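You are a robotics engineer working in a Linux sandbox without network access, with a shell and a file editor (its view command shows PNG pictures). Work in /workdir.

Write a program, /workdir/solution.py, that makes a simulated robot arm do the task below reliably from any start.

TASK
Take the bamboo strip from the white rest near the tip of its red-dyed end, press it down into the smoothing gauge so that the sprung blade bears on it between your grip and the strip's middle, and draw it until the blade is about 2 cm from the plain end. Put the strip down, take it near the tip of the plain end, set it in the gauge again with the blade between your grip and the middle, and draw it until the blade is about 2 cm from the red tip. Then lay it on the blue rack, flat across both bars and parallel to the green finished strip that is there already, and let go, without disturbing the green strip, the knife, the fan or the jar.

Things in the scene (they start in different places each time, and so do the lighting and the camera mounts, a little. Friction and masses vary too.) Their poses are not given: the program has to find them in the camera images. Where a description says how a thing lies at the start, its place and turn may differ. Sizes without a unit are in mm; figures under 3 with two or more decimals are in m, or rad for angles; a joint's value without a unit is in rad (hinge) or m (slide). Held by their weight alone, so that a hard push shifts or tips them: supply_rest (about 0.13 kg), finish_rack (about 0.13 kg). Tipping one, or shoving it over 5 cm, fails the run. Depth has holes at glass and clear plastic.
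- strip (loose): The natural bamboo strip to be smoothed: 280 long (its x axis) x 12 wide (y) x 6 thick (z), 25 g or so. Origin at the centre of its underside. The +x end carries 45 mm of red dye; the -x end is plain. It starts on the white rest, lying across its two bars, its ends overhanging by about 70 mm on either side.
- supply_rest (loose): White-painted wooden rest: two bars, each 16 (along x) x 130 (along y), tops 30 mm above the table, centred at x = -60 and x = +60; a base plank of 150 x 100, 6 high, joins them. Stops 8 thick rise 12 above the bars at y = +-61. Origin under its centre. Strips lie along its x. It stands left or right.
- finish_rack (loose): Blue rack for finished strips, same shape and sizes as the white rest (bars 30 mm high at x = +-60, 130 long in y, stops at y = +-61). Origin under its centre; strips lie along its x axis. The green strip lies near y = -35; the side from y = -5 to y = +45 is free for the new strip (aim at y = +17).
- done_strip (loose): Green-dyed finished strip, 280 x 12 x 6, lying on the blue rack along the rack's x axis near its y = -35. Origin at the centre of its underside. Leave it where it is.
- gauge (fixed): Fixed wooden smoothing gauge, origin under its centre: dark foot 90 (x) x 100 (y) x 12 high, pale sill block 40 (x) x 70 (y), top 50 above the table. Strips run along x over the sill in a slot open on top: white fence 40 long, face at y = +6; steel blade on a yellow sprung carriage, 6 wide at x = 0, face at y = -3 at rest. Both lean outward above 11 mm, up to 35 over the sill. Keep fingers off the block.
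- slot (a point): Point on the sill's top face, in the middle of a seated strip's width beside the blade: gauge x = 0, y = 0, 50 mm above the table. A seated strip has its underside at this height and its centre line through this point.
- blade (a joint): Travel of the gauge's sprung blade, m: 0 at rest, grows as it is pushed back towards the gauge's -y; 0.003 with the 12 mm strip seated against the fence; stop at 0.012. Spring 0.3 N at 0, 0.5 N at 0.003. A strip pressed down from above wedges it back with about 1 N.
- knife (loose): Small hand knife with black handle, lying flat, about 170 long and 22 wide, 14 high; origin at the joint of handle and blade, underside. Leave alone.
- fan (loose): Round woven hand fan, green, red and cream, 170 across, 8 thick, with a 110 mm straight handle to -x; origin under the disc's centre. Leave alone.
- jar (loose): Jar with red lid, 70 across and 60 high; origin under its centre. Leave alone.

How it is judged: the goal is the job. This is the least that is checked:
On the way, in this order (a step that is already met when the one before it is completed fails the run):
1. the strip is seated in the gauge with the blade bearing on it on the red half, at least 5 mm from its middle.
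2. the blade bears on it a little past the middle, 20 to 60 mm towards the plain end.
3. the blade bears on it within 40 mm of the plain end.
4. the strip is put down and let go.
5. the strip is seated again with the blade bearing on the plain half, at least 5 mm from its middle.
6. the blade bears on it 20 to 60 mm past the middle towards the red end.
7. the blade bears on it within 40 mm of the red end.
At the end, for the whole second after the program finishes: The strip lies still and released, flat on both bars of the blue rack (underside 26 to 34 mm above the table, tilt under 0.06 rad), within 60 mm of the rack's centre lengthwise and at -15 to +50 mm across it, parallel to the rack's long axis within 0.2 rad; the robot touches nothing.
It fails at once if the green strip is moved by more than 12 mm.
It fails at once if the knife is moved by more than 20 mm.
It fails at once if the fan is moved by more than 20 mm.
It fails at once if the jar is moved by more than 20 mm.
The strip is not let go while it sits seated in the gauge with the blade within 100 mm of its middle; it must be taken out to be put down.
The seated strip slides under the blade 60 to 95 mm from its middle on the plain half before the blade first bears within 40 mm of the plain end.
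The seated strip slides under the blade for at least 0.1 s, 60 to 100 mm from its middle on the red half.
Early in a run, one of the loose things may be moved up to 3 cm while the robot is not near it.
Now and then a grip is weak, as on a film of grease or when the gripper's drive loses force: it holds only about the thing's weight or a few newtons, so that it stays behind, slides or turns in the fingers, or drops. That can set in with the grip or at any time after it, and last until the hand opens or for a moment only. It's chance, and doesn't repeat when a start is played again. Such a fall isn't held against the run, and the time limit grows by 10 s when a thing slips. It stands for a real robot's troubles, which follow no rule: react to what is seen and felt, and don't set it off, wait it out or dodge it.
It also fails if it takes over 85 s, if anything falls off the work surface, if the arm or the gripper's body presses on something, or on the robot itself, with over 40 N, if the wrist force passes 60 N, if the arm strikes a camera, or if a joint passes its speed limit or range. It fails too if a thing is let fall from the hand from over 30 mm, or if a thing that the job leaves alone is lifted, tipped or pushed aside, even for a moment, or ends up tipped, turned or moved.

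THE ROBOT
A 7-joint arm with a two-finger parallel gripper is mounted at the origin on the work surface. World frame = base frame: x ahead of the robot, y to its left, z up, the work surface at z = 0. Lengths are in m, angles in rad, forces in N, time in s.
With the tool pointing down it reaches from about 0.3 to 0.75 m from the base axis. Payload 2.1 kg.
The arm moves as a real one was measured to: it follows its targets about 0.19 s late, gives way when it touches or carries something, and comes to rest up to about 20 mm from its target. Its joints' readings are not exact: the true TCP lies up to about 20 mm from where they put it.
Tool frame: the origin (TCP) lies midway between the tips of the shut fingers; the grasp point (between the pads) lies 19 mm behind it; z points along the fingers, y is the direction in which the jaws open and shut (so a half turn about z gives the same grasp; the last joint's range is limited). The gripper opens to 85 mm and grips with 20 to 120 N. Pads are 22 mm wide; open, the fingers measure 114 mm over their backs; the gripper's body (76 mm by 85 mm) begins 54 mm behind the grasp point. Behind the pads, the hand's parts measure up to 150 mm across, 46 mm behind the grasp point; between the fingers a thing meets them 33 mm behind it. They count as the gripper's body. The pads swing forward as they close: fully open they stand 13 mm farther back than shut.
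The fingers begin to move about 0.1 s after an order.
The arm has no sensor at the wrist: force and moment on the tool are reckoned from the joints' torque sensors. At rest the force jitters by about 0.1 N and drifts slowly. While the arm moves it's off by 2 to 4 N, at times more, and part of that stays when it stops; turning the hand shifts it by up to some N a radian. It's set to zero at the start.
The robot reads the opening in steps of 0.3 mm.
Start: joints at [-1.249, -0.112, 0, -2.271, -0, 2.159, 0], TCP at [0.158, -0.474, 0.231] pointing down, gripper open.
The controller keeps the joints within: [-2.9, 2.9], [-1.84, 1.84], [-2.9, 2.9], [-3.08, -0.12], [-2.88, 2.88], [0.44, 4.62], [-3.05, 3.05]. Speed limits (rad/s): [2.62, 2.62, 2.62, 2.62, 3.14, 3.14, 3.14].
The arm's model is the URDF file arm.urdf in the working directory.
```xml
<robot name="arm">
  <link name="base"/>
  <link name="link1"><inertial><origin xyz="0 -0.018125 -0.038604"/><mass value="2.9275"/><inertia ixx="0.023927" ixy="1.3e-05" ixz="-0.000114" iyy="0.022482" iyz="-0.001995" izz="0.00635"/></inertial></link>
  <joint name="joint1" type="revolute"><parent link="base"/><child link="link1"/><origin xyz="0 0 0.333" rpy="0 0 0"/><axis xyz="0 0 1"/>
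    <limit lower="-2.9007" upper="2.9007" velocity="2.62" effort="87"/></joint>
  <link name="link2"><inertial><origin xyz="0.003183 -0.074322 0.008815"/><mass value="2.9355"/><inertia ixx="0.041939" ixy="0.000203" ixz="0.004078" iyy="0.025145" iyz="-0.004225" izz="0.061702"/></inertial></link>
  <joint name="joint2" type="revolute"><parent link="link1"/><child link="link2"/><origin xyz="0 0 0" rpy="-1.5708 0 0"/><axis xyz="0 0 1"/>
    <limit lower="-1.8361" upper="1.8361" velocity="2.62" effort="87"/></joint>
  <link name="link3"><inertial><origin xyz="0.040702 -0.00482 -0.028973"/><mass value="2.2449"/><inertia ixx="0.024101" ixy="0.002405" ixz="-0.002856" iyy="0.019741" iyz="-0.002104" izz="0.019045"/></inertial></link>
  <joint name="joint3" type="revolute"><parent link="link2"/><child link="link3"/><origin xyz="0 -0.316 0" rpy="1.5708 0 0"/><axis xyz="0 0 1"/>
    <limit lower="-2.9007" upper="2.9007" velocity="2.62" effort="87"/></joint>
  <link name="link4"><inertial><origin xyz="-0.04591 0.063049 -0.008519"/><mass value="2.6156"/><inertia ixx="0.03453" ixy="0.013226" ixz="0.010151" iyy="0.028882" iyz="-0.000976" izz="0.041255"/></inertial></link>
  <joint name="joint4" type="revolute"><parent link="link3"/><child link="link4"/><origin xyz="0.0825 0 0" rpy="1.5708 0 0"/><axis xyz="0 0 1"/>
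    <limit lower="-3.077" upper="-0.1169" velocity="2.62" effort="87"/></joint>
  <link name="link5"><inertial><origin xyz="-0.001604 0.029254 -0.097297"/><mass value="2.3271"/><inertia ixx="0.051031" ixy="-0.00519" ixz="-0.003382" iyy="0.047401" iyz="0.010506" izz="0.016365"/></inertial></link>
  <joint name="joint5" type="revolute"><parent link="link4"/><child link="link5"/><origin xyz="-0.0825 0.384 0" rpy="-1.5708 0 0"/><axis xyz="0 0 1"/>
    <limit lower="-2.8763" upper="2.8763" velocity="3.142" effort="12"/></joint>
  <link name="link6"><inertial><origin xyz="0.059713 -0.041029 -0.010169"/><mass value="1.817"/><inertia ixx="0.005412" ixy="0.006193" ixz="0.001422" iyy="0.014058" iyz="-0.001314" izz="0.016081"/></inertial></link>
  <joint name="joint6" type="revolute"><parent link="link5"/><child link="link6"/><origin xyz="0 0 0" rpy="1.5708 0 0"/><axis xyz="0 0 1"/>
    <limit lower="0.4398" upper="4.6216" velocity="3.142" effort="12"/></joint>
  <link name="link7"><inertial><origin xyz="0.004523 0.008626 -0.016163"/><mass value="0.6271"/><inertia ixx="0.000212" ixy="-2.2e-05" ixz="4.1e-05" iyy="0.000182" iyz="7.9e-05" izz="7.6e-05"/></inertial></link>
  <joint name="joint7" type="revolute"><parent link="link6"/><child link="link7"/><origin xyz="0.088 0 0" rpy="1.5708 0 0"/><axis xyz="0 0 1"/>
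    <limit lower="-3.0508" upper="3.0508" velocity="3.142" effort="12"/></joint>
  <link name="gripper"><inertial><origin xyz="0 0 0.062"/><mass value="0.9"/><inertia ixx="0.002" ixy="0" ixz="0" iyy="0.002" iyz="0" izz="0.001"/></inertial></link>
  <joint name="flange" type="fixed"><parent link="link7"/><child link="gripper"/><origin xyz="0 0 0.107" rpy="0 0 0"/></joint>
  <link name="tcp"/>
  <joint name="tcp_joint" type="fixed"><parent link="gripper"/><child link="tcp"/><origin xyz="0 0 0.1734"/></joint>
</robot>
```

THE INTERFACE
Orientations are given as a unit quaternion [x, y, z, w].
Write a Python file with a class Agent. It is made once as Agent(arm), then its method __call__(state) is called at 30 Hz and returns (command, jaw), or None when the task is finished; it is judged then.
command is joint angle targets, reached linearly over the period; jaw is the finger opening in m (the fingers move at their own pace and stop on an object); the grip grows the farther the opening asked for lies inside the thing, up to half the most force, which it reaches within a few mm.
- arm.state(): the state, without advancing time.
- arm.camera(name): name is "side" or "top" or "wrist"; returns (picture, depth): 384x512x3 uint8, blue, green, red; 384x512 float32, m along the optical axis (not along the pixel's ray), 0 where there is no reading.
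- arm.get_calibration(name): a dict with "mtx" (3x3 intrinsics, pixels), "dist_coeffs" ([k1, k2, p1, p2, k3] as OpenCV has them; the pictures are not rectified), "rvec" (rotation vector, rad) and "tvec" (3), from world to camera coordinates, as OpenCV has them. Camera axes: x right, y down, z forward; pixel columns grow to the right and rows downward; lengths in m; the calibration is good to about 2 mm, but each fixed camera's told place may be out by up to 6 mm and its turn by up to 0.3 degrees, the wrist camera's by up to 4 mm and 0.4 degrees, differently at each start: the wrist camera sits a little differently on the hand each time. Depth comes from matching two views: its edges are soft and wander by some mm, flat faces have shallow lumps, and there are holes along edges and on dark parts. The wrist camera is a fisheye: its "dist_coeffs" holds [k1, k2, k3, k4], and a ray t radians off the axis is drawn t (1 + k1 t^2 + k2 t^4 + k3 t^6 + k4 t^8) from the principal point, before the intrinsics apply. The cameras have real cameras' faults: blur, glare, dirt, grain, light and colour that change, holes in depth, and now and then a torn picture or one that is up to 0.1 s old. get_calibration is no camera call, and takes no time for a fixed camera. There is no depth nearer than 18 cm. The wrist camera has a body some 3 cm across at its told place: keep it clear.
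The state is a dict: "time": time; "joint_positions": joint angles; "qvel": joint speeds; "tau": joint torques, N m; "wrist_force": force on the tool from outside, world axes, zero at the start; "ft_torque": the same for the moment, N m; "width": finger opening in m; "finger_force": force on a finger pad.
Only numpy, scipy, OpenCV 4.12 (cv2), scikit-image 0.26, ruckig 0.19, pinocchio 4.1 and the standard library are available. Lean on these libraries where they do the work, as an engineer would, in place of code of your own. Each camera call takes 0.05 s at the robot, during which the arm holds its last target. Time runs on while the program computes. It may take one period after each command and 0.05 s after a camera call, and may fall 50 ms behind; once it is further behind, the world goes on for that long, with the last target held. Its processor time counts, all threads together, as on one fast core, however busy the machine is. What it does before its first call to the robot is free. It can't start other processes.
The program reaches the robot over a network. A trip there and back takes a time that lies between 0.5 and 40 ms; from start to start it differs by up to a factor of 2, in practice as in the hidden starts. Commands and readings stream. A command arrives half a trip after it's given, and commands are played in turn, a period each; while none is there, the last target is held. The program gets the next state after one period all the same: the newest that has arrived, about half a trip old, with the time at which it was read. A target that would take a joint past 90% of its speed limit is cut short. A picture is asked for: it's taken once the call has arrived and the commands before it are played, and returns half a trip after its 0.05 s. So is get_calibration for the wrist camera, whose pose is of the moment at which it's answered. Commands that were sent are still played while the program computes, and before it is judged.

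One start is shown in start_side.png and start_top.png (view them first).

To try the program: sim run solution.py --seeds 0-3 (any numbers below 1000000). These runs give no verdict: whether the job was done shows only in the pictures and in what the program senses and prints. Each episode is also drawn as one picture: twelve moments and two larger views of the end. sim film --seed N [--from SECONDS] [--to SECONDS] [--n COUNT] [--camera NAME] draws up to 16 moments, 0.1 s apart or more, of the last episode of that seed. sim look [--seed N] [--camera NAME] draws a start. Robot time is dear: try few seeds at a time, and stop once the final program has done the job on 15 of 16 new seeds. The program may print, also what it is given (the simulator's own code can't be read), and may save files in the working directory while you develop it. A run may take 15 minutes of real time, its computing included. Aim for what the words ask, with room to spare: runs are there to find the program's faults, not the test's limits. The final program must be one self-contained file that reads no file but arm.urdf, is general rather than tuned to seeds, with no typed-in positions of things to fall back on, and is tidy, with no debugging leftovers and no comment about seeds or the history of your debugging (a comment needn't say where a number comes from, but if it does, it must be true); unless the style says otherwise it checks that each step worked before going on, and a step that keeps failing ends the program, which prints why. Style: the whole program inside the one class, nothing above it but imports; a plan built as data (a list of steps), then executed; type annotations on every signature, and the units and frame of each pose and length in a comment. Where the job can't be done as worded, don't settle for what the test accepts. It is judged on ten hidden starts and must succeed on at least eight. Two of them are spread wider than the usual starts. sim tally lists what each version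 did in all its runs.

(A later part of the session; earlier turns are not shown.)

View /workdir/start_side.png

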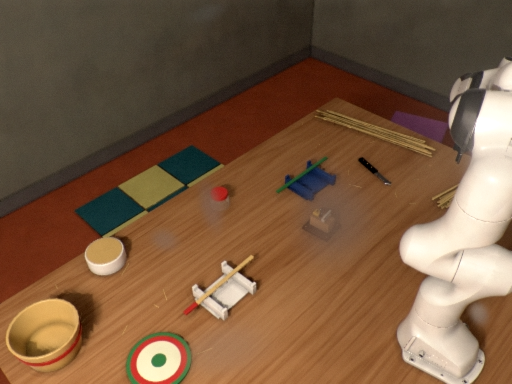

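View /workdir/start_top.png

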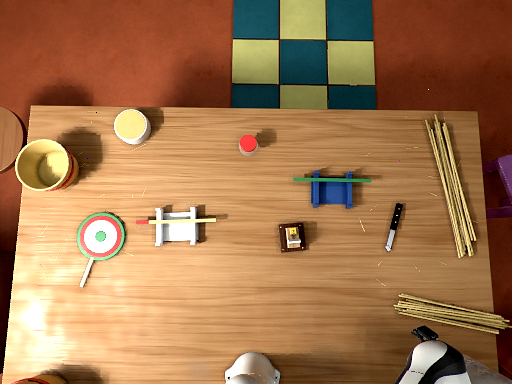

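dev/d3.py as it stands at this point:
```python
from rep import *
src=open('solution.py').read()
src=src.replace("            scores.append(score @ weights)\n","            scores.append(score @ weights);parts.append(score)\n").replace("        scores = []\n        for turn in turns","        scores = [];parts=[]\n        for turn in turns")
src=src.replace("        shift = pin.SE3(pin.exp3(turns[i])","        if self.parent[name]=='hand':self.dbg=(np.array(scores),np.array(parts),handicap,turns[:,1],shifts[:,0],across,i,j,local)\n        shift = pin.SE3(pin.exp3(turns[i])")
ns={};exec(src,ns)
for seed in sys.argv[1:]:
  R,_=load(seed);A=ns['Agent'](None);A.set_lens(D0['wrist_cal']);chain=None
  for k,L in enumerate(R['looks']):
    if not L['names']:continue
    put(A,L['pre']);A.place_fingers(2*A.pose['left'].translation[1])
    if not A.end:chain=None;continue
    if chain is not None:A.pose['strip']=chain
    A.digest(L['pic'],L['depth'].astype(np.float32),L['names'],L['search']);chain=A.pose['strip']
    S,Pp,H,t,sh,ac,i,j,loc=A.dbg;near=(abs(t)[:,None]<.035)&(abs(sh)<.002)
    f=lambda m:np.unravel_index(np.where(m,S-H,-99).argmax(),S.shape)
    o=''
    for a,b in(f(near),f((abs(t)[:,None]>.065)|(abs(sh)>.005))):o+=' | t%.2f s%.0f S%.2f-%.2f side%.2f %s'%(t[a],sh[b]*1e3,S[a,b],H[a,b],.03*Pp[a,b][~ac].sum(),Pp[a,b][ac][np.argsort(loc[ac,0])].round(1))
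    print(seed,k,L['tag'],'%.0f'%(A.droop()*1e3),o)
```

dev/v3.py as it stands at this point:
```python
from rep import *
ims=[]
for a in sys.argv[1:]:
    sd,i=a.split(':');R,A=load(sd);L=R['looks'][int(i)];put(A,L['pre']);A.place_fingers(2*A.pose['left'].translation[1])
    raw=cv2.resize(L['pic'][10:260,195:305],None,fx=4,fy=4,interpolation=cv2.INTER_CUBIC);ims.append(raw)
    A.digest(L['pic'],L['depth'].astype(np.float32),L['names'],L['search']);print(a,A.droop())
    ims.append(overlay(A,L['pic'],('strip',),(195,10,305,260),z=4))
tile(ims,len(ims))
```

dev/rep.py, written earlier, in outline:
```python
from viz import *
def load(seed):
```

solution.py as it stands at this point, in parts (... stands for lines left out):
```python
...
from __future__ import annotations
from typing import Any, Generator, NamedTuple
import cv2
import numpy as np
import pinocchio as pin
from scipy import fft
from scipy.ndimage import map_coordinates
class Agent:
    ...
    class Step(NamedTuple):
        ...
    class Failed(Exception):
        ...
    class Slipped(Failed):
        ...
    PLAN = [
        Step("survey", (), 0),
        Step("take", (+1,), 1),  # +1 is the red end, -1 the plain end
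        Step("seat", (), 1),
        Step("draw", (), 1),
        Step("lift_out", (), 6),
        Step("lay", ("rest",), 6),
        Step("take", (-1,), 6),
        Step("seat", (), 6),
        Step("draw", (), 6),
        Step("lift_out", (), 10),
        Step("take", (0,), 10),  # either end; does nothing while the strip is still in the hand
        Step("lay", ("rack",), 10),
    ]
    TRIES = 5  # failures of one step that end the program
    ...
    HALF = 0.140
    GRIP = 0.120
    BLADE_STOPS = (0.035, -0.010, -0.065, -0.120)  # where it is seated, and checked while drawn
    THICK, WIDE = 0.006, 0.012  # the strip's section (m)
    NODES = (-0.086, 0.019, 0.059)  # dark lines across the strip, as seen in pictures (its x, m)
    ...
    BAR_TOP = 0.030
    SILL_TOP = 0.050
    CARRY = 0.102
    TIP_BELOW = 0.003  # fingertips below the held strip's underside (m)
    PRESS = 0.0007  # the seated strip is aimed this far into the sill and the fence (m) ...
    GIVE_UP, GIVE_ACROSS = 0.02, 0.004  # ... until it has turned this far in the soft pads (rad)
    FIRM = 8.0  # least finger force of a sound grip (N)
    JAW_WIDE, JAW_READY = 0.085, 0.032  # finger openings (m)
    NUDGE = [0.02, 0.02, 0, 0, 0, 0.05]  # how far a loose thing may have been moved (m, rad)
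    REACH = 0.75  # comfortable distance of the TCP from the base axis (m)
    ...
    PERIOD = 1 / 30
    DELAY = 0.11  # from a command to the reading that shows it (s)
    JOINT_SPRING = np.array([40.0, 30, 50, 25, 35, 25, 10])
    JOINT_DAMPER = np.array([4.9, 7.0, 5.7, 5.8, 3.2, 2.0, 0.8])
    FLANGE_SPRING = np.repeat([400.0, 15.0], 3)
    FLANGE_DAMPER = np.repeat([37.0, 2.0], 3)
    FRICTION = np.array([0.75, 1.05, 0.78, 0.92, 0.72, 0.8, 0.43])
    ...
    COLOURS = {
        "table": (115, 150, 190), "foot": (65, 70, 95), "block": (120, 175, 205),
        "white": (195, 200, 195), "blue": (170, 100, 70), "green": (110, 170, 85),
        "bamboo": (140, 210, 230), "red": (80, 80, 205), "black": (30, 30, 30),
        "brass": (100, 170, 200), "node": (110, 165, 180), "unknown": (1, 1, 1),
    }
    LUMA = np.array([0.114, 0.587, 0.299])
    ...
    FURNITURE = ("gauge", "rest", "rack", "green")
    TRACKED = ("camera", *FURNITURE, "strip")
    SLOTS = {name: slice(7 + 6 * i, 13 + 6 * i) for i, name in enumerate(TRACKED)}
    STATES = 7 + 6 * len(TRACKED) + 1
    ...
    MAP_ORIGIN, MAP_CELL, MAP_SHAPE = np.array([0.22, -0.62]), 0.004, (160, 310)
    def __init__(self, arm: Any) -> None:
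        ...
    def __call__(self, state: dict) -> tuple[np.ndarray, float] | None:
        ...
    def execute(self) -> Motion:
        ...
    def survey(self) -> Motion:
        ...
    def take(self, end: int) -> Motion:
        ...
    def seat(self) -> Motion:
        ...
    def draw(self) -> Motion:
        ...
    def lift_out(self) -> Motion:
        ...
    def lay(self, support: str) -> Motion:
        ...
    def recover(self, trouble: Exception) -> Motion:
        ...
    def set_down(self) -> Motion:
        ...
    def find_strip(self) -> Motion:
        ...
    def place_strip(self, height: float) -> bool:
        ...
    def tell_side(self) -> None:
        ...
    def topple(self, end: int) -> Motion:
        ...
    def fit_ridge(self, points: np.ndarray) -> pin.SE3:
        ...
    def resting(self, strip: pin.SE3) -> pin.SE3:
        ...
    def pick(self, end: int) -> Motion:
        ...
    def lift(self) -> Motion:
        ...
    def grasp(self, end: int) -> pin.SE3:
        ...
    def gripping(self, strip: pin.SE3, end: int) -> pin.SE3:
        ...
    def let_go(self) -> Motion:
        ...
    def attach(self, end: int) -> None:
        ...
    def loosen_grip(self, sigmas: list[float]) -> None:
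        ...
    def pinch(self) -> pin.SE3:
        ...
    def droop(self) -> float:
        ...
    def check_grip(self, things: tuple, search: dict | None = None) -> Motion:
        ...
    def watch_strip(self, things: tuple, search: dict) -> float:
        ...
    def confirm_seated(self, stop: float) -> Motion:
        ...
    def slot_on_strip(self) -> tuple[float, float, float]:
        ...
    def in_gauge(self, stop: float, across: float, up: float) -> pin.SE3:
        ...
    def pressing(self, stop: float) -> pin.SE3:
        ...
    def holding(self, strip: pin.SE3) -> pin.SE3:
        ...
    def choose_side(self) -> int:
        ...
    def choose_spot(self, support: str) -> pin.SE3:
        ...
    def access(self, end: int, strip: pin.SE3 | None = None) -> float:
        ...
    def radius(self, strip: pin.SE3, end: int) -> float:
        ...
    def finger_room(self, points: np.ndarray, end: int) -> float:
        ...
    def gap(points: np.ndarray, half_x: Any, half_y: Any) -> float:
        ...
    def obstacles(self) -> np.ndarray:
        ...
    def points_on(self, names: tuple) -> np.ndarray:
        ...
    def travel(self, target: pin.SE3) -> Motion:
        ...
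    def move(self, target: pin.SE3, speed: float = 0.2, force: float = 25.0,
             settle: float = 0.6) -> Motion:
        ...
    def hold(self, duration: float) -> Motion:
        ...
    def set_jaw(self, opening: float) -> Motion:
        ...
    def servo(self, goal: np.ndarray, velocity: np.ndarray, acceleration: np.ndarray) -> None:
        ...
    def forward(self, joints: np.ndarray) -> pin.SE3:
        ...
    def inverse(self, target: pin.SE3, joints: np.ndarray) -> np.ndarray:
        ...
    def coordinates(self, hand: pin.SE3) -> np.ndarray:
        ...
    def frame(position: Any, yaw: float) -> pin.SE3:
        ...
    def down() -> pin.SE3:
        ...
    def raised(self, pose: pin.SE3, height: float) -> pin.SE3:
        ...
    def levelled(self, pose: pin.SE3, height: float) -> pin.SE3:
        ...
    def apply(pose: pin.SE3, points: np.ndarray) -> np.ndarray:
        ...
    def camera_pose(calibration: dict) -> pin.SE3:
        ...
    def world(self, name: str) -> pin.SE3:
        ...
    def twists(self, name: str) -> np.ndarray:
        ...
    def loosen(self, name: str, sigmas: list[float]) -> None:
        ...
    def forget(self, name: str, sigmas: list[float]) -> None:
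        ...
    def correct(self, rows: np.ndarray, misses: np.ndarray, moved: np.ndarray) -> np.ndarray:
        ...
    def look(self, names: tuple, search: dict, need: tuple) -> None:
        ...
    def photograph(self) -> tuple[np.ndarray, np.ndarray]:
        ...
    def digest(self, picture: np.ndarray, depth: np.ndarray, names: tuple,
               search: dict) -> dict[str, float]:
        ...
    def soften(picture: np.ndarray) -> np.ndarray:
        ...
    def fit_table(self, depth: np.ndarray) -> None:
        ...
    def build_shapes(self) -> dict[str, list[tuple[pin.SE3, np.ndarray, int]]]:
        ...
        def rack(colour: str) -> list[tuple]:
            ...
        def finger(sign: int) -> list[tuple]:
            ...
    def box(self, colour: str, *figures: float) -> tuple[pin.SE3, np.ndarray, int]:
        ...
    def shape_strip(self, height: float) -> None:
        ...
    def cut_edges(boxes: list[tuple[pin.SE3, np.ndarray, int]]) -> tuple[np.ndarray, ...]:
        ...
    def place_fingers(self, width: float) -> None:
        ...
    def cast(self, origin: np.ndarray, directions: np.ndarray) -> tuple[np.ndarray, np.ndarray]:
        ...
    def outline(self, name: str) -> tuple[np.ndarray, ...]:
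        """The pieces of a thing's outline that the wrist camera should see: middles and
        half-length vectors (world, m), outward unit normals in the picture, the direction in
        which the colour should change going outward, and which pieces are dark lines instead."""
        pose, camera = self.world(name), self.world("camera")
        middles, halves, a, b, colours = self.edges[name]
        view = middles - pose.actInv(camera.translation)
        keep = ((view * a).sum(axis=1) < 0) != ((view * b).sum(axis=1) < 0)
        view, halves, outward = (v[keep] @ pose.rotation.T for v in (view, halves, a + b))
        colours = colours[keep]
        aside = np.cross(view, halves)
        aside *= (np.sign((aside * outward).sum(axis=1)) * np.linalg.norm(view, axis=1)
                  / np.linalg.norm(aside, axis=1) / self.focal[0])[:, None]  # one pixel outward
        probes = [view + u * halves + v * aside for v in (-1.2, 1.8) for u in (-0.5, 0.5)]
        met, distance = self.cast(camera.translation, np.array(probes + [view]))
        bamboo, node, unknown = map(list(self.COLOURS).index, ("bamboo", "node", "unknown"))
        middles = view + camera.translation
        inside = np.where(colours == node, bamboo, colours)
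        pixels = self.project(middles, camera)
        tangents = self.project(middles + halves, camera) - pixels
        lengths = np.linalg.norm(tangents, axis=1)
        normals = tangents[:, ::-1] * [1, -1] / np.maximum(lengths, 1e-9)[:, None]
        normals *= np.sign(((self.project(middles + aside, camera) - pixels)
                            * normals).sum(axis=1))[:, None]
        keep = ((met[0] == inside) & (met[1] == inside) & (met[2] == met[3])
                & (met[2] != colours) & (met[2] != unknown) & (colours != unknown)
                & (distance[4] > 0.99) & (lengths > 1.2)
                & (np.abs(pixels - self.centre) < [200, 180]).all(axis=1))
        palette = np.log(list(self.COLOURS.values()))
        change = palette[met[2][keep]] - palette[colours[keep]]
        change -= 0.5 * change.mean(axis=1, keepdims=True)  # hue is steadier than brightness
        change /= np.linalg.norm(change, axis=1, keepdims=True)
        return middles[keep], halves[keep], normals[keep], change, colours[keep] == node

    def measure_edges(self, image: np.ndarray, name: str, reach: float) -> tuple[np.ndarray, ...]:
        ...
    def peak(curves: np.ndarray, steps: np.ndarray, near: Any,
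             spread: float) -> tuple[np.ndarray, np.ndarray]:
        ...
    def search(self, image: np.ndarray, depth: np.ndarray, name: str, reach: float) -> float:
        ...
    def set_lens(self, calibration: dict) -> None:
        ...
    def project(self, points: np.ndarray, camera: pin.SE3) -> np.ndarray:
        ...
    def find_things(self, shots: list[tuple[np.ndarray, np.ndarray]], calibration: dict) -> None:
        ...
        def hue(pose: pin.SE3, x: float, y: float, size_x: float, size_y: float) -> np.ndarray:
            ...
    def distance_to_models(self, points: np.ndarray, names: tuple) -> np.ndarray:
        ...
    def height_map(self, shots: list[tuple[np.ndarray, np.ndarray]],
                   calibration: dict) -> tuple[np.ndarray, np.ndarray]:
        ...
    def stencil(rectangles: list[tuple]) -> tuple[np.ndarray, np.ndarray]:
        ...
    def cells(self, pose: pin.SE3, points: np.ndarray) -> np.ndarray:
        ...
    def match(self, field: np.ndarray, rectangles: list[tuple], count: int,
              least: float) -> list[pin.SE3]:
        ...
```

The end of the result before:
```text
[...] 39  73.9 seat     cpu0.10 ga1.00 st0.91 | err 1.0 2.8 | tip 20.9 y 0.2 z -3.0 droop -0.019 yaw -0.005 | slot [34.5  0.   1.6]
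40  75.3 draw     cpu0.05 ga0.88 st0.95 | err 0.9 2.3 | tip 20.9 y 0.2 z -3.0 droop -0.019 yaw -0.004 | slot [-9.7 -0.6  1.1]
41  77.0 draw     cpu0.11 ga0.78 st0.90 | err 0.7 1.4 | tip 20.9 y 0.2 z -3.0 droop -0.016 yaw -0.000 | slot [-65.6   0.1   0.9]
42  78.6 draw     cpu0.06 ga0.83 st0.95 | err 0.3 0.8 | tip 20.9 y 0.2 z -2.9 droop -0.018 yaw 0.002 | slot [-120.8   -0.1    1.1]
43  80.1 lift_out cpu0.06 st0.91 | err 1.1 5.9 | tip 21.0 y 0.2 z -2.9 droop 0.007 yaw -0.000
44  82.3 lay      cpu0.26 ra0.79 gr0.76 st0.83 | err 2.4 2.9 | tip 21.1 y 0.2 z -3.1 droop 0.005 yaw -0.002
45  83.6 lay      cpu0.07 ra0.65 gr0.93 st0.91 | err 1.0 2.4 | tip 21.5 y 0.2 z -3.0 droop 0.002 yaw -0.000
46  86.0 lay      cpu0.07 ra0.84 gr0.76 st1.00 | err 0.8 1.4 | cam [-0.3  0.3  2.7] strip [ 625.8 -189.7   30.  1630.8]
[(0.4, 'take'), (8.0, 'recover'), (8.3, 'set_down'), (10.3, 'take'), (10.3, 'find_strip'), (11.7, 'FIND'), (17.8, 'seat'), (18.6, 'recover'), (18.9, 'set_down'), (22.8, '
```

```bash
cd /workdir && python3 dev/d3.py 51 | head -4; python3 dev/rep.py 24 | cut -c1-170 | sed -n 10,16p; python3 dev/d3.py 24 | sed -n 6,11p; python3 dev/v3.py 51:4 24:12
```

View /workdir/m.png

```text
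51 4 recover -11  | t-0.01 s0 S5.23-0.12 side0.52 [1.  0.7 0.1 1.  0.9 1. ] | t0.20 s0 S5.88-1.20 side0.61 [1.  0.3 1.  1.  1.  1. ]
51 5 recover 17  | t0.02 s0 S6.71-0.23 side0.65 [1.  1.  1.  0.1 1.  1.  1. ] | t0.23 s0 S7.06-1.20 side0.77 [0.7 0.6 1.  1.  1.  1.  1. ]
51 6 recover 52  | t0.03 s0 S6.82-0.32 side0.75 [1.  1.  1.  0.1 1.  1.  1. ] | t0.22 s0 S6.54-1.20 side0.82 [0.8 0.6 0.4 0.9 1.  1.  1. ]
51 10 take 9  | t0.00 s0 S6.37-0.00 side0.71 [1.  0.7 1.  1.  1.  1. ] | t0.08 s0 S4.85-1.15 side0.73 [0.1 0.  1.  1.  1.  1. ]
 9  14.9 draw     cpu0.07 ga0.96 st0.92 | err 0.6 1.2 | tip 18.9 y 0.3 z -4.9 droop -0.032 yaw -0.008 | slot [-65.3  -0.2   1.7]
10  16.6 draw     cpu0.06 ga0.98 st0.95 | err 0.4 0.4 | tip 18.9 y 0.3 z -5.2 droop -0.035 yaw -0.007 | slot [-120.2   -0.     1.5]
11  18.0 lift_out cpu0.04 st0.92 | err 0.8 4.0 | tip 18.7 y 0.3 z -4.7 droop 0.198 yaw -0.002
12  18.7 lift_out cpu0.04 st0.79 | err 3.0 4.7 | tip 18.9 y 0.2 z -4.4 droop 0.216 yaw 0.004
13  28.6 take     cpu0.16 st0.93 le0.67 ri0.67 | err 0.7 3.5 | cam [ 1.3 -2.1  0.1] strip [ 475.6  270.     0.  1457.3]
14  29.8 take     cpu0.02 st0.91 le0.83 ri0.83 | err 0.8 2.0 | cam [ 1.3 -2.1  0.1] strip [ 475.8  270.2   -0.  1457.3]
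15  30.6 take     cpu0.03 st0.94 le0.83 ri0.83 | err 0.4 1.5 | cam [ 1.3 -2.1  0.1] strip [ 475.9  270.3   -0.  1456.4]
24 9 draw -32  | t-0.01 s0 S4.94-0.12 side0.82 [1.  1.  0.  0.9 1.  0.2 0. ] | t0.07 s0 S3.50-1.13 side0.58 [0.8 0.  0.1 0.9 0.9 0.2 0. ]
24 10 draw -35  | t0.00 s0 S4.43-0.00 side0.84 [0.9 0.6 1.  1.  0.2 0. ] | t0.07 s0 S3.22-1.13 side0.83 [0.3 0.  1.  1.  0.2 0. ]
24 11 lift_out 199  | t0.02 s0 S4.28-0.23 side0.34 [0.5 0.  0.9 0.  0.6 1.  1. ] | t0.23 s0 S6.00-1.20 side0.60 [0.7 1.  0.1 0.8 0.8 1.  1. ]
24 12 lift_out 217  | t0.02 s0 S5.09-0.23 side0.64 [0.  0.6 1.  0.  0.9 1.  1. ] | t0.20 s0 S5.87-1.20 side0.55 [0.8 0.9 0.1 0.6 0.9 1.  1. ]
24 16 take 20  | t0.02 s0 S1.29-0.23 side0.49 [0.  0.8 0.  0.  0.  0.  0. ] | t0.01 s6 S1.38-1.26 side0.53 [0.  0.8 0.  0.  0.  0.  0. ]
24 17 seat 21  | t0.00 s0 S0.32-0.00 side0.27 [0. 0. 0. 0. 0. 0. 0.] | t-0.18 s0 S0.83-1.20 side0.25 [0.  0.4 0.  0.1 0.  0.  0. ]
51:4 -0.011087923154792425
24:12 0.2176608772398705
```

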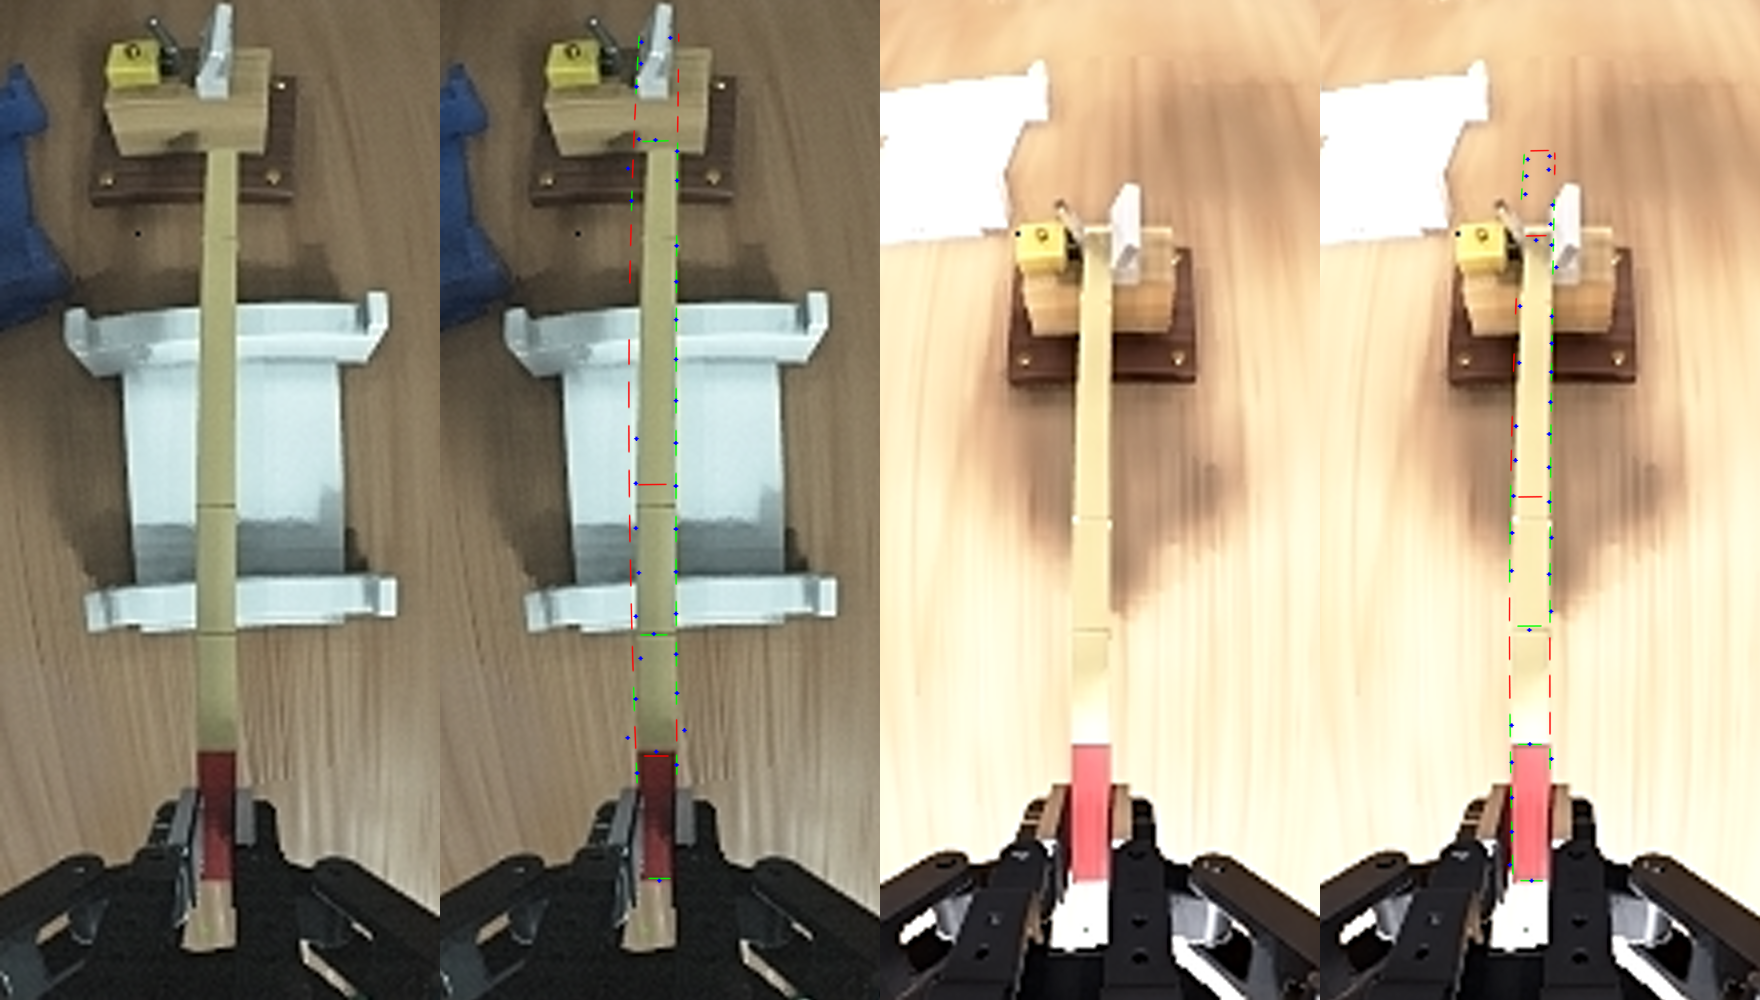

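```bash
cd /workdir && cat > dev/d4.py <<'E'
from rep import *
ims=[]
for a in sys.argv[1:]:
    sd,i=a.split(':');R,A=load(sd);L=R['looks'][int(i)];put(A,L['post'])
    xs=np.arange(.12,-.145,-.02)*A.end;p=A.apply(A.world('strip'),np.c_[xs,0*xs,0*xs+.006]);cam=A.world('camera');u=A.project(p,cam).round().astype(int)
    print(a,'exp',(A.apply(cam.inverse(),p)[:,2]*1e3).round());print(a,'got',(L['depth'][u[:,1],u[:,0]].astype(float)*1e3).round())
    d=L['depth'].astype(np.float32)[10:260,195:305];ims.append(cv2.resize(cv2.applyColorMap(np.clip((d-.15)/.25*255,0,255).astype(np.uint8),cv2.COLORMAP_TURBO),None,fx=3,fy=3,interpolation=0))
tile(ims,len(ims))
E
python3 dev/d4.py 51:4 51:10 24:11 24:12 24:17 0:29
```

View /workdir/m.png

```text
51:4 exp [153. 146. 139. 133. 126. 119. 113. 106.  99.  93.  86.  79.  73.  66.]
51:4 got [0. 0. 0. 0. 0. 0. 0. 0. 0. 0. 0. 0. 0. 0.]
51:10 exp [154. 147. 141. 135. 129. 122. 116. 110. 104.  97.  91.  85.  79.  72.]
51:10 got [0. 0. 0. 0. 0. 0. 0. 0. 0. 0. 0. 0. 0. 0.]
24:11 exp [151. 149. 146. 144. 141. 139. 136. 134. 131. 129. 126. 124. 121. 119.]
24:11 got [0. 0. 0. 0. 0. 0. 0. 0. 0. 0. 0. 0. 0. 0.]
24:12 exp [152. 150. 147. 145. 143. 141. 139. 137. 134. 132. 130. 128. 126. 124.]
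24:12 got [  0.   0.   0.   0.   0.   0.   0.   0.   0.   0.   0.   0. 210. 206.]
24:17 exp [157. 151. 145. 139. 133. 127. 121. 115. 109. 103.  97.  91.  85.  79.]
24:17 got [0. 0. 0. 0. 0. 0. 0. 0. 0. 0. 0. 0. 0. 0.]
0:29 exp [151. 145. 138. 132. 126. 119. 113. 107. 101.  94.  88.  82.  76.  69.]
0:29 got [0. 0. 0. 0. 0. 0. 0. 0. 0. 0. 0. 0. 0. 0.]
```

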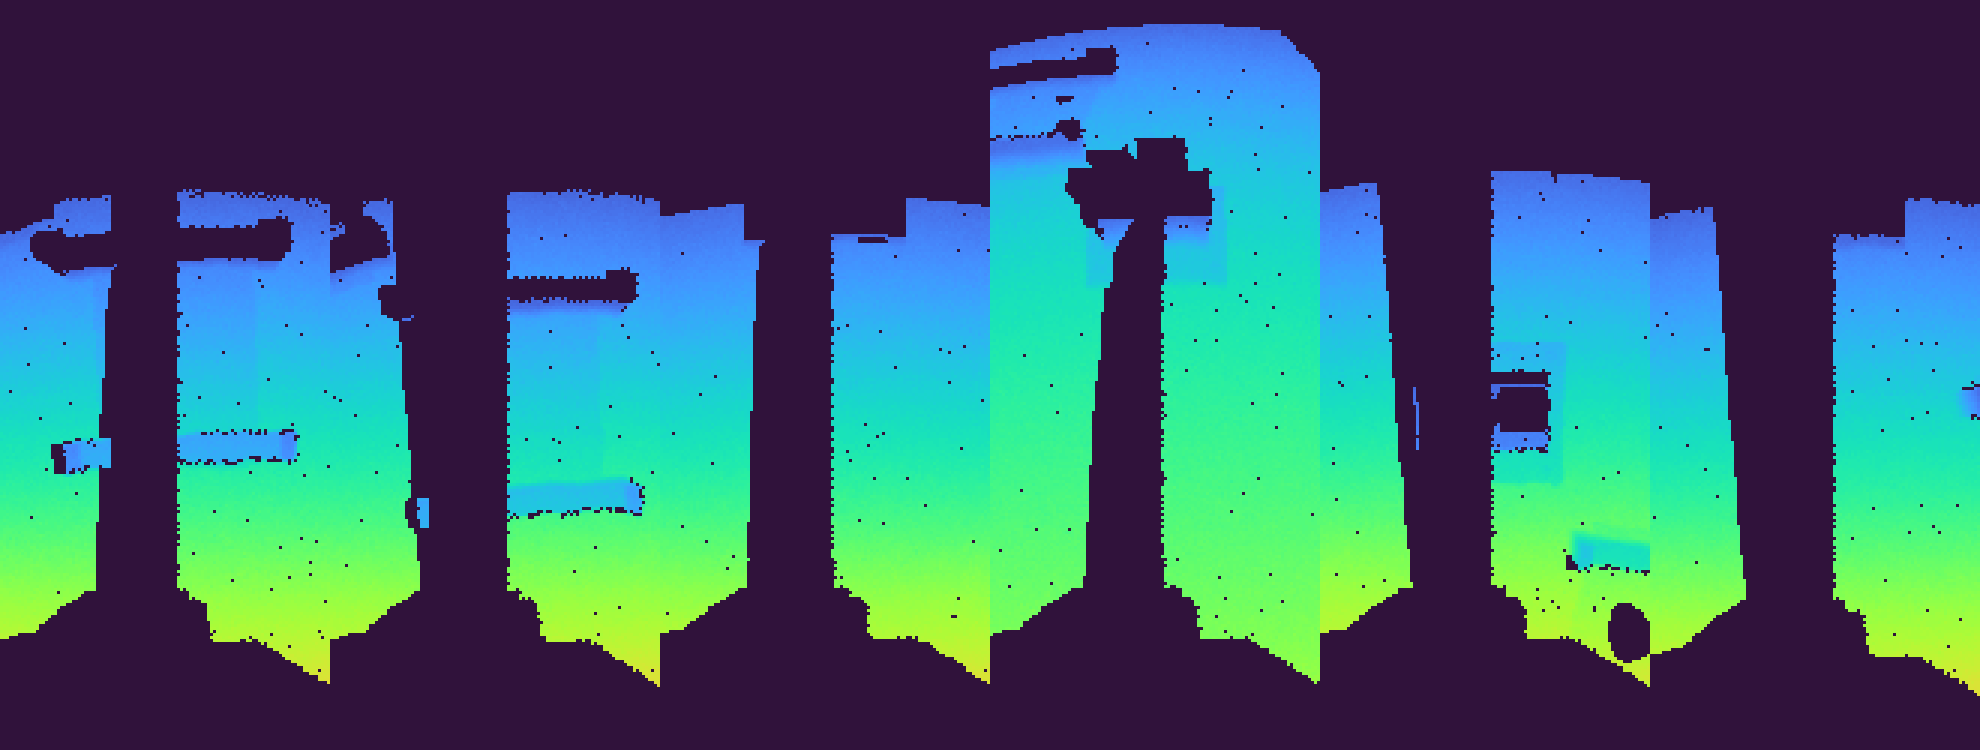

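```bash
cd /workdir && cat > dev/d5.py <<'E'
from rep import *
rows=[]
for sd in sys.argv[1:]:
    R,A=load(sd)
    for i,L in enumerate(R['looks']):
        put(A,L['post'])
        if not A.end or not L['names'] or L['shares']['strip']<.85:continue
        d=L['depth'].astype(np.float32);cam=A.world('camera');xs=np.arange(.09,-.141,-.01)*A.end
        e=[A.apply(A.world('strip'),np.c_[xs,0*xs+y,0*xs+.006]) for y in(-.006,.006)];u=[A.project(p,cam) for p in e];k=int(u[0][0,0]>u[1][0,0])
        z=A.apply(cam.inverse(),e[k])[:,2]
        for x,(a,v),b,zz in zip(xs*A.end,u[k],u[1-k][:,0],z):
            v=int(round(v));c=int(round((a+b)/2));l=np.nonzero(d[v,c-70:c])[0];r=np.nonzero(d[v,c:c+70])[0]
            if len(l) and len(r):rows.append((int(sd),i,x,v,zz,d[v,c-70+l[-1]-1],a-(c-70+l[-1]),c+r[0]-b,A.droop(),A.world('hand').translation[2]))
r=np.array(rows);np.save('/tmp/sh.npy',r);print(A.focal,len(r))
r=r[r[:,5]>0];q=1/r[:,4]-1/r[:,5]
for x in np.unique(r[:,2].round(3))[::-2]:
    m=abs(r[:,2]-x)<1e-4
    print('x %.2f n %d row %.0f z %.3f q %.2f..%.2f left %s right %s ratio %s'%(x,m.sum(),np.median(r[m,3]),np.median(r[m,4]),*np.percentile(q[m],[5,95]),np.percentile(r[m,6],[10,50,90]).round(1),np.percentile(r[m,7],[10,50,90]).round(1),np.percentile((r[m,6]-.5)/q[m],[10,50,90]).round(2)))
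im=np.full((800,1000,3),255,np.uint8)
for a,b,x,dr in zip(q,r[:,6],r[:,2],r[:,8]):cv2.circle(im,(int(a*140),int(790-b*20)),1,(0,0,255) if dr>.07 else (int((x+.14)*1100),150,0),-1)
cv2.imwrite('m.png',im)
E
python3 dev/d5.py 1 2 6 13 25 40 47 53 56 21 23 50 35
```

View /workdir/m.png

```text
[122.   121.76] 2551
x 0.09 n 269 row 196 z 0.142 q 1.94..3.26 left [12.1 15.9 20.5] right [0.1 0.8 1.8] ratio [5.72 6.05 6.28]
x 0.07 n 269 row 179 z 0.135 q 2.03..3.40 left [12.8 16.1 21.2] right [0.1 0.6 1.6] ratio [5.7  6.03 6.24]
x 0.05 n 233 row 161 z 0.129 q 2.13..3.55 left [14.1 20.1 36.3] right [ 0.3  1.3 31.1] ratio [ 5.79  6.19 15.65]
x 0.03 n 147 row 143 z 0.124 q 2.21..3.76 left [19.4 23.2 31.1] right [ 0.4  1.5 24.4] ratio [ 6.03  6.29 10.71]
x 0.01 n 137 row 123 z 0.117 q 2.63..3.97 left [21.1 24.2 25.4] right [ 0.2  0.8 28.5] ratio [6.07 6.27 7.49]
x -0.01 n 117 row 105 z 0.111 q 2.60..4.19 left [20.3 25.5 26.7] right [0.2 0.7 1.8] ratio [6.04 6.27 6.46]
x -0.03 n 107 row 88 z 0.105 q 2.56..4.43 left [23.3 27.5 33.7] right [ 0.2  1.3 36.8] ratio [6.15 6.31 8.04]
x -0.05 n 20 row 79 z 0.113 q 1.63..4.26 left [11.9 23.3 26.9] right [ 0.3  1.1 19.9] ratio [5.91 6.24 6.45]
x -0.07 n 10 row 76 z 0.128 q 1.34..4.11 left [ 7.2 21.5 25.3] right [ 0.6  1.3 19.7] ratio [5.18 6.25 6.79]
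x -0.09 n 6 row 66 z 0.125 q 0.66..4.16 left [ 3.5 22.  26.9] right [0.4 0.9 4.5] ratio [4.37 6.35 6.47]
x -0.11 n 4 row 68 z 0.144 q 0.47..3.41 left [12.3 22.4 23.3] right [ 0.4  0.4 11.6] ratio [ 6.44 10.85 23.28]
x -0.13 n 4 row 60 z 0.143 q 0.32..3.51 left [15.4 22.8 25. ] right [ 0.3  8.3 16.4] ratio [ 6.38 12.32 68.17]
```

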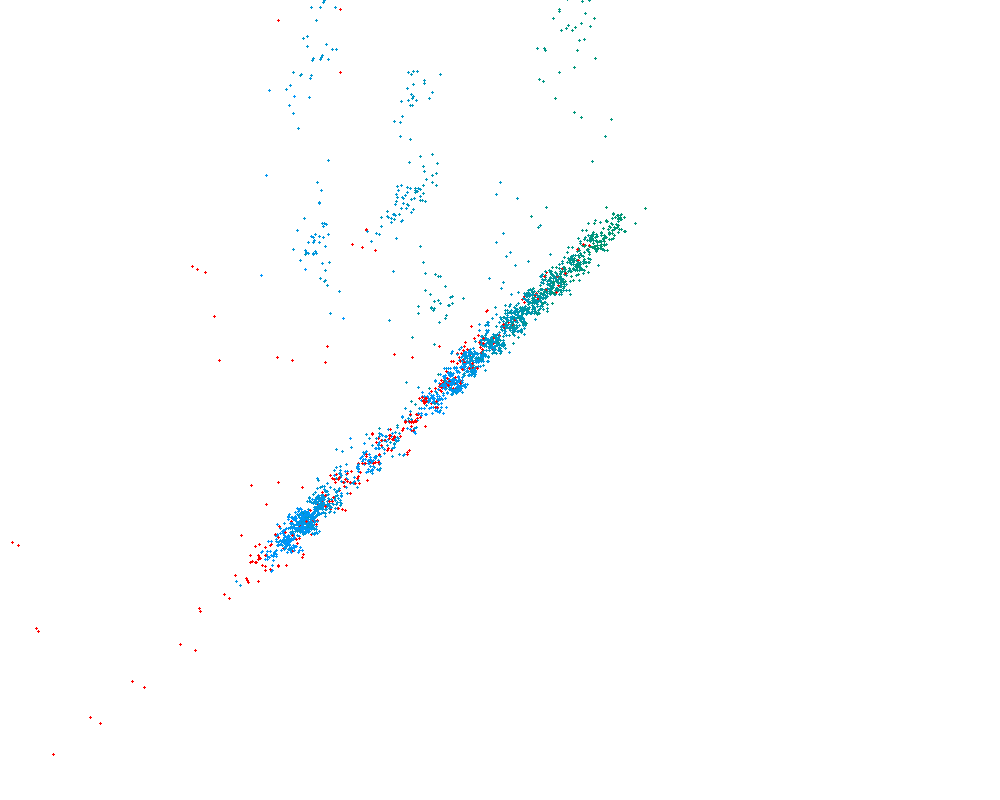

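```bash
cd /workdir && python3 - <<'E'
import numpy as np
r=np.load('/tmp/sh.npy');r=r[r[:,5]>0];q=1/r[:,4]-1/r[:,5];m=abs(r[:,6]-6.4*q)<2.5
p=np.polyfit(q[m],r[m,6],1);e=r[:,6]-np.polyval(p,q);print(p,e[m].std(),m.mean())
print([(int(s),round(np.median(e[m&(r[:,0]==s)]),2)) for s in np.unique(r[:,0])], np.median((r[:,6]/q)[m]))
E
grep -n "def search" -A62 solution.py
```

```text
[ 6.68249877 -1.10493658] 0.526099524935875 0.8762019230769231
[(1, np.float64(0.01)), (2, np.float64(-0.03)), (6, np.float64(0.07)), (13, np.float64(0.02)), (21, np.float64(-0.03)), (23, np.float64(-0.09)), (25, np.float64(-0.24)), (35, np.float64(0.04)), (40, np.float64(-0.02)), (47, np.float64(0.03)), (50, np.float64(-0.07)), (53, np.float64(-0.02)), (56, np.float64(0.05))] 6.325619313943804
1048:    def search(self, image: np.ndarray, depth: np.ndarray, name: str, reach: float) -> float:
1049-        """Move a thing to the pose nearby at which its outline best fits the picture: shifted by
1050-        up to `reach` (m) and turned on its support or, in the hand, slid and pivoted. Returns the
1051-        fit's score, about one for each piece of outline found."""
1052-        pose, camera = self.world(name), self.world("camera")
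1053-        middles, halves, normals, change, lines = self.outline(name)
1054-        if not len(middles):
1055-            return 0.0
1056-        across = (np.abs(halves @ pose.rotation[:, 0]) < 0.002) & (name in ("strip", "green"))
1057-        if self.parent[name] == "hand":
1058-            pivot, weights = self.world("hand") * self.pinch(), np.where(across, 1.0, 0.03)
1059-            turns = np.outer(np.r_[np.arange(-20, 24), np.arange(24, 70, 2)] / 100, [0, 1, 0])
1060-            shifts = np.outer(np.arange(-20, 5) * 0.0015, [1, 0, 0])
1061-            moved = np.tanh(np.abs(turns[:, [1]]) / 0.05) + np.tanh(np.abs(shifts[:, 0]) / 0.004)
1062-            tip = pose.act(np.array([-self.end * self.HALF, 0, 0]))
1063-            tip_heights = [pivot.act(pin.exp3(turn) @ pivot.actInv(tip))[2] for turn in turns]
1064-            # A slip is believed only on the evidence of some edges, and not through the table.
1065-            handicap = 0.6 * (moved + (moved > 0.7)) + 9 * (np.array(tip_heights)[:, None] < -0.012)
1066-        else:
1067-            pivot, weights = pose, np.where(across, 5.0, 1.0)
1068-            turns = np.outer(np.linspace(-1, 1, 9), [0, 0, 0.24 if name == "gauge" else 0.08])
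1069-            span = np.arange(-reach, reach + 1e-6, 0.003)
1070-            shifts = np.array([[x, y, 0] for x in span for y in span])
1071-            handicap = 2 * np.tanh(np.linalg.norm(shifts, axis=1) / 0.02)
1072-        smooth = cv2.GaussianBlur(image, (0, 0), 0.9)
1073-        level = cv2.blur(smooth, (7, 7)) + 10
1074-        slopes = [cv2.Sobel(smooth, -1, *order, scale=1 / 8) / level for order in ((1, 0), (0, 1))]
1075-        # The camera looks along the strip, so the node lines run across the picture.
1076-        grey = cv2.blur(cv2.cvtColor(image, cv2.COLOR_BGR2GRAY), (5, 1))
1077-        dips = cv2.dilate(cv2.morphologyEx(grey, cv2.MORPH_BLACKHAT, np.ones((5, 1))) / (grey + 10),
1078-                          np.ones((3, 1)))
1079-        local, eye = self.apply(pivot.inverse(), middles), pivot.inverse() * camera
1080-        scores = []
1081-        for turn in turns:
1082-            points = (local + shifts[:, None]) @ pin.exp3(turn).T
1083-            pixels = self.project(points, eye).astype(np.float32)
1084-            outward = sum(cv2.remap(slope, pixels, None, cv2.INTER_LINEAR) * normals[:, [k]]
1085-                          for k, slope in enumerate(slopes))
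1086-            rise = np.einsum("knc,nc->kn", outward, change)
1087-            # Glare may turn the contrast at a strip's end round.
1088-            rise[:, across] = np.maximum(rise[:, across], np.abs(outward[:, across] @ self.LUMA))
1089-            rise[:, lines] = 1.5 * cv2.remap(dips, pixels, None, cv2.INTER_LINEAR)[:, lines]
1090-            score = np.tanh(rise / 0.06)
1091-            if name == "strip" and not self.end:  # far enough away for its depth to be read
1092-                expected = (points - eye.translation) @ eye.rotation[:, 2]
1093-                inner, outer = (np.abs(cv2.remap(depth, (pixels + out * normals).astype(np.float32),
1094-                                                 None, cv2.INTER_NEAREST) - expected) < 0.004
1095-                                for out in (-2.0, 2.0))
1096-                score += 0.7 * (inner & ~outer)
1097-            scores.append(score @ weights)
1098-        i, j = np.unravel_index((np.array(scores) - handicap).argmax(), (len(turns), len(shifts)))
1099-        shift = pin.SE3(pin.exp3(turns[i]), np.zeros(3)) * self.frame(shifts[j], 0)
1100-        self.pose[name] = self.pose[name] * pose.inverse() * pivot * shift * pivot.inverse() * pose
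1101-        if self.parent[name] == "hand" and moved[i, j] > 0.7:
1102-            self.loosen_grip([0.002, 0.0003, 0.002, 0, 0.02, 0.005])
1103-        return float(scores[i][j])
1104-
1105-    def set_lens(self, calibration: dict) -> None:
1106-        """Take the wrist camera's fisheye lens, and tabulate each pixel's ray at unit depth."""
1107-        matrix = np.array(calibration["mtx"])
1108-        self.focal, self.centre = np.diag(matrix)[:2], matrix[:2, 2]
1109-        self.fisheye = np.r_[np.ravel(calibration["dist_coeffs"])[::-1], 1]
1110-        flat = (np.dstack(np.meshgrid(np.arange(512), np.arange(384))) - self.centre) / self.focal
```

```bash
cd /workdir && python3 - <<'E'
exec(open('dev/ed.py').read())
between('''            # A slip is believed only''','''        else:
            pivot, weights = pose, np.where''','''            # A slip is believed only on good evidence, and not through the table.
            handicap = (0.6 * (moved + (moved > 0.7)) - self.fit_shadow(depth, pivot, turns)[:, None]
                        + 9 * (np.array(tip_heights)[:, None] < -0.012))
''')
rep('''    def set_lens(self''','''    def fit_shadow(self, depth: np.ndarray, pivot: pin.SE3, turns: np.ndarray) -> np.ndarray:
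        """Score turns (rad) of the held strip about a pivot (world), whatever the light. The strip
        is too near for its depth to be read, but the nearer it is, the wider the band on its left
        that it hides from the camera's second view."""
        sides = [[(self.end * x, y, self.THICK) for x in np.linspace(-self.HALF, 0.09, 16)]
                 for y in (-self.WIDE / 2, self.WIDE / 2)]
        sides = self.apply(pivot.inverse() * self.world("strip"), np.array(sides))
        eye = pivot.inverse() * self.world("camera")
        middle = self.project(sides.mean(axis=0), eye)
        rows = np.arange(max(middle[0, 1], 0), middle[-1, 1]).astype(int)
        columns = np.arange(depth.shape[1])
        on_left = columns <= np.interp(rows, middle[:, 1], middle[:, 0])[:, None]
        last = (columns * (on_left & (depth[rows] > 0))).max(axis=1)
        seen = last - self.SHADOW[0] / np.maximum(depth[rows, last], 1e-3)
        scores = []
        for turn in turns:
            points = sides @ pin.exp3(turn).T
            pixels = self.project(points, eye)
            distance = (points[0] - eye.translation) @ eye.rotation[:, 2]
            due = pixels[..., 0].min(axis=0) - self.SHADOW[0] / distance - self.SHADOW[1]
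            misses = seen - np.interp(rows, pixels[0, :, 1], due, left=np.inf)
            scores.append(0.05 * np.exp(-0.5 * (misses / 1.3) ** 2).sum())
        return np.array(scores)

    def set_lens(self''')
rep('''    LUMA = np''','''    # Width of a thing's shadow in the wrist depth picture, fitted to logged pictures: pixels per
    # 1/m of its inverse depth over the background's, and a constant (pixels).
    SHADOW = (6.68, -1.1)
    LUMA = np''')
save()
E
cp data/run51.pkl data/run151.pkl; cp data/run24.pkl data/run224.pkl; cp solution.py /tmp/keep.py; sed -i 's/< \[200, 180\]/< [200, 260]/' solution.py;  OMP_NUM_THREADS=1 python3 dev/bench.py 0 151 124 224 2 8 23 25 53 56 21 | cut -c1-330; cp /tmp/keep.py solution.py
```

```text
0 held 42 missed droop 0 slide 6 | free 6 missed 0 | minshare 0.80
   22/110 22/107 22/103 22/102 22/78 22/86 22/77 22/77 22/102 22/106 22/104 20/2 20/3 20/3 19/-12 19/-18 19/-18 19/-12 19/6 19/5 19/5
   ['5ta a0.00 x5 e[ 3. 10.]', '23se a0.00 x13 e[13.  0.]', '24se a0.00 x17 e[17.  0.]', '29li a0.00 x17 e[17.  0.]', '30la a0.00 x18 e[18.  0.]', '31la a0.00 x17 e[17.  0.]']
151 held 46 missed droop 0 slide 0 | free 6 missed 0 | minshare 0.86
   20/197 20/209 19/227 20/9 20/9 20/8 20/3 20/1 20/-3 20/-7 20/9 20/10 20/8 20/15 19/13 19/10 20/-16 19/-10 19/-12 19/-14 19/6 19/9 19/8
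   []
124 held 74 missed droop 7 slide 26 | free 8 missed 3 | minshare 0.77
   20/-1 20/1 20/2 20/-19 20/-13 20/-27 20/-30 20/202 19/383 20/11 20/11 20/13 20/19 18/2 18/4 18/6 18/7 18/-4 19/14 19/15 19/14 19/23 18/-37 18/-53 18/-58 19/-59 18/-59 18/-56 19/6 19/-4 19/-4 19/-3 19/-2 19/-13 19/-13 19/-22 19/-12
   ['look 13 perturbed miss [  1. -41.   0.] share 0.92', 'look 13 perturbed miss [  1. -39.   0.] share 0.92', '16ta a0.00 x12 e[9. 0.]', '17se a0.00 x8 e[8. 0.]', '18se a0.00 x15 e[15.  2.]', '19se a-0.15 x0 e[  1. 160.]', '19se a0.00 x16 e[16.  1.]', '20dr a0.00 x17 e[17.  3.]', '21dr a0.00 x11 e[11.  1.]', '22dr a0.00 x15 e[
224 held 38 missed droop 2 slide 9 | free 4 missed 1 | minshare 0.72
   19/1 19/2 19/1 19/-11 19/-18 19/-32 19/-35 19/201 19/371 20/10 20/11 20/11 20/11 20/11 20/10 19/9 19/19 19/19 19/19
   ['look 13 perturbed miss [ -2. -14.   0.] share 0.95', '16ta a0.00 x5 e[5. 0.]', '17se a0.00 x9 e[9. 0.]', '18se a0.00 x7 e[7. 0.]', '19se a-0.07 x0 e[ 0. 34.]', '19se a0.00 x8 e[8. 0.]', '20dr a0.00 x11 e[11.  0.]', '21dr a0.00 x10 e[10.  0.]', '23li a-0.07 x0 e[6. 2.]', '23li a0.00 x12 e[12.  0.]', '24la a0.00 x10 e[10.  0.
2 held 44 missed droop 0 slide 0 | free 6 missed 0 | minshare 0.74
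   20/10 20/10 20/9 20/-11 20/-7 20/-11 20/-11 20/10 20/10 20/10 20/7 21/151 20/10 20/9 20/7 20/-15 20/-13 20/-8 20/-10 20/6 20/5 20/4
   []
8 held 42 missed droop 0 slide 0 | free 4 missed 0 | minshare 0.79
   20/7 20/9 20/8 20/-10 20/-10 20/-14 20/-23 20/11 20/8 20/8 20/7 20/2 20/-1 19/-17 19/-26 19/-40 19/-55 19/-66 20/-6 20/-3 20/-7
   []
23 held 42 missed droop 0 slide 4 | free 8 missed 2 | minshare 0.61
   20/6 20/7 20/5 20/-8 20/-13 20/-12 20/-12 20/10 20/10 20/12 20/6 20/6 20/6 20/6 20/-19 20/-19 20/-18 20/-12 20/8 20/7 20/16
   ['look 22 perturbed miss [-0.  1. -3.] share 0.66', 'look 22 perturbed miss [0. 3. 5.] share 0.60', '25ta a0.00 x15 e[15.  0.]', '28se a0.00 x12 e[12. 34.]', '33la a0.00 x9 e[9. 0.]', '34la a0.00 x15 e[15.  0.]']
25 held 44 missed droop 0 slide 0 | free 8 missed 0 | minshare 0.86
   20/3 20/5 20/6 20/-8 20/-13 20/-14 20/-14 20/210 19/400 20/21 20/21 20/20 21/4 21/-1 21/-1 21/-15 21/-24 21/-29 21/-31 21/6 21/-0 21/5
   []
53 held 42 missed droop 0 slide 0 | free 4 missed 0 | minshare 0.86
   19/5 19/6 19/6 19/-13 19/-15 19/-16 19/-15 19/5 19/4 19/5 20/4 20/86 20/86 20/86 20/63 20/70 20/64 20/63 20/85 20/83 20/81
   []
56 held 40 missed droop 0 slide 0 | free 4 missed 0 | minshare 0.81
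   20/4 20/5 20/5 20/-6 20/-14 20/-15 20/-16 20/4 20/8 20/5 20/8 20/7 20/7 20/-9 20/-14 20/-13 20/-18 20/9 20/9 20/8
   []
21 held 56 missed droop 0 slide 0 | free 10 missed 0 | minshare 0.79
   20/74 20/73 20/9 20/12 20/184 20/183 20/180 20/181 20/5 20/3 20/3 20/-15 20/-18 20/-20 19/-21 20/1 20/3 20/2 21/9 21/7 21/7 21/-19 21/-19 21/-16 21/-18 21/7 21/5 22/2
   []
```

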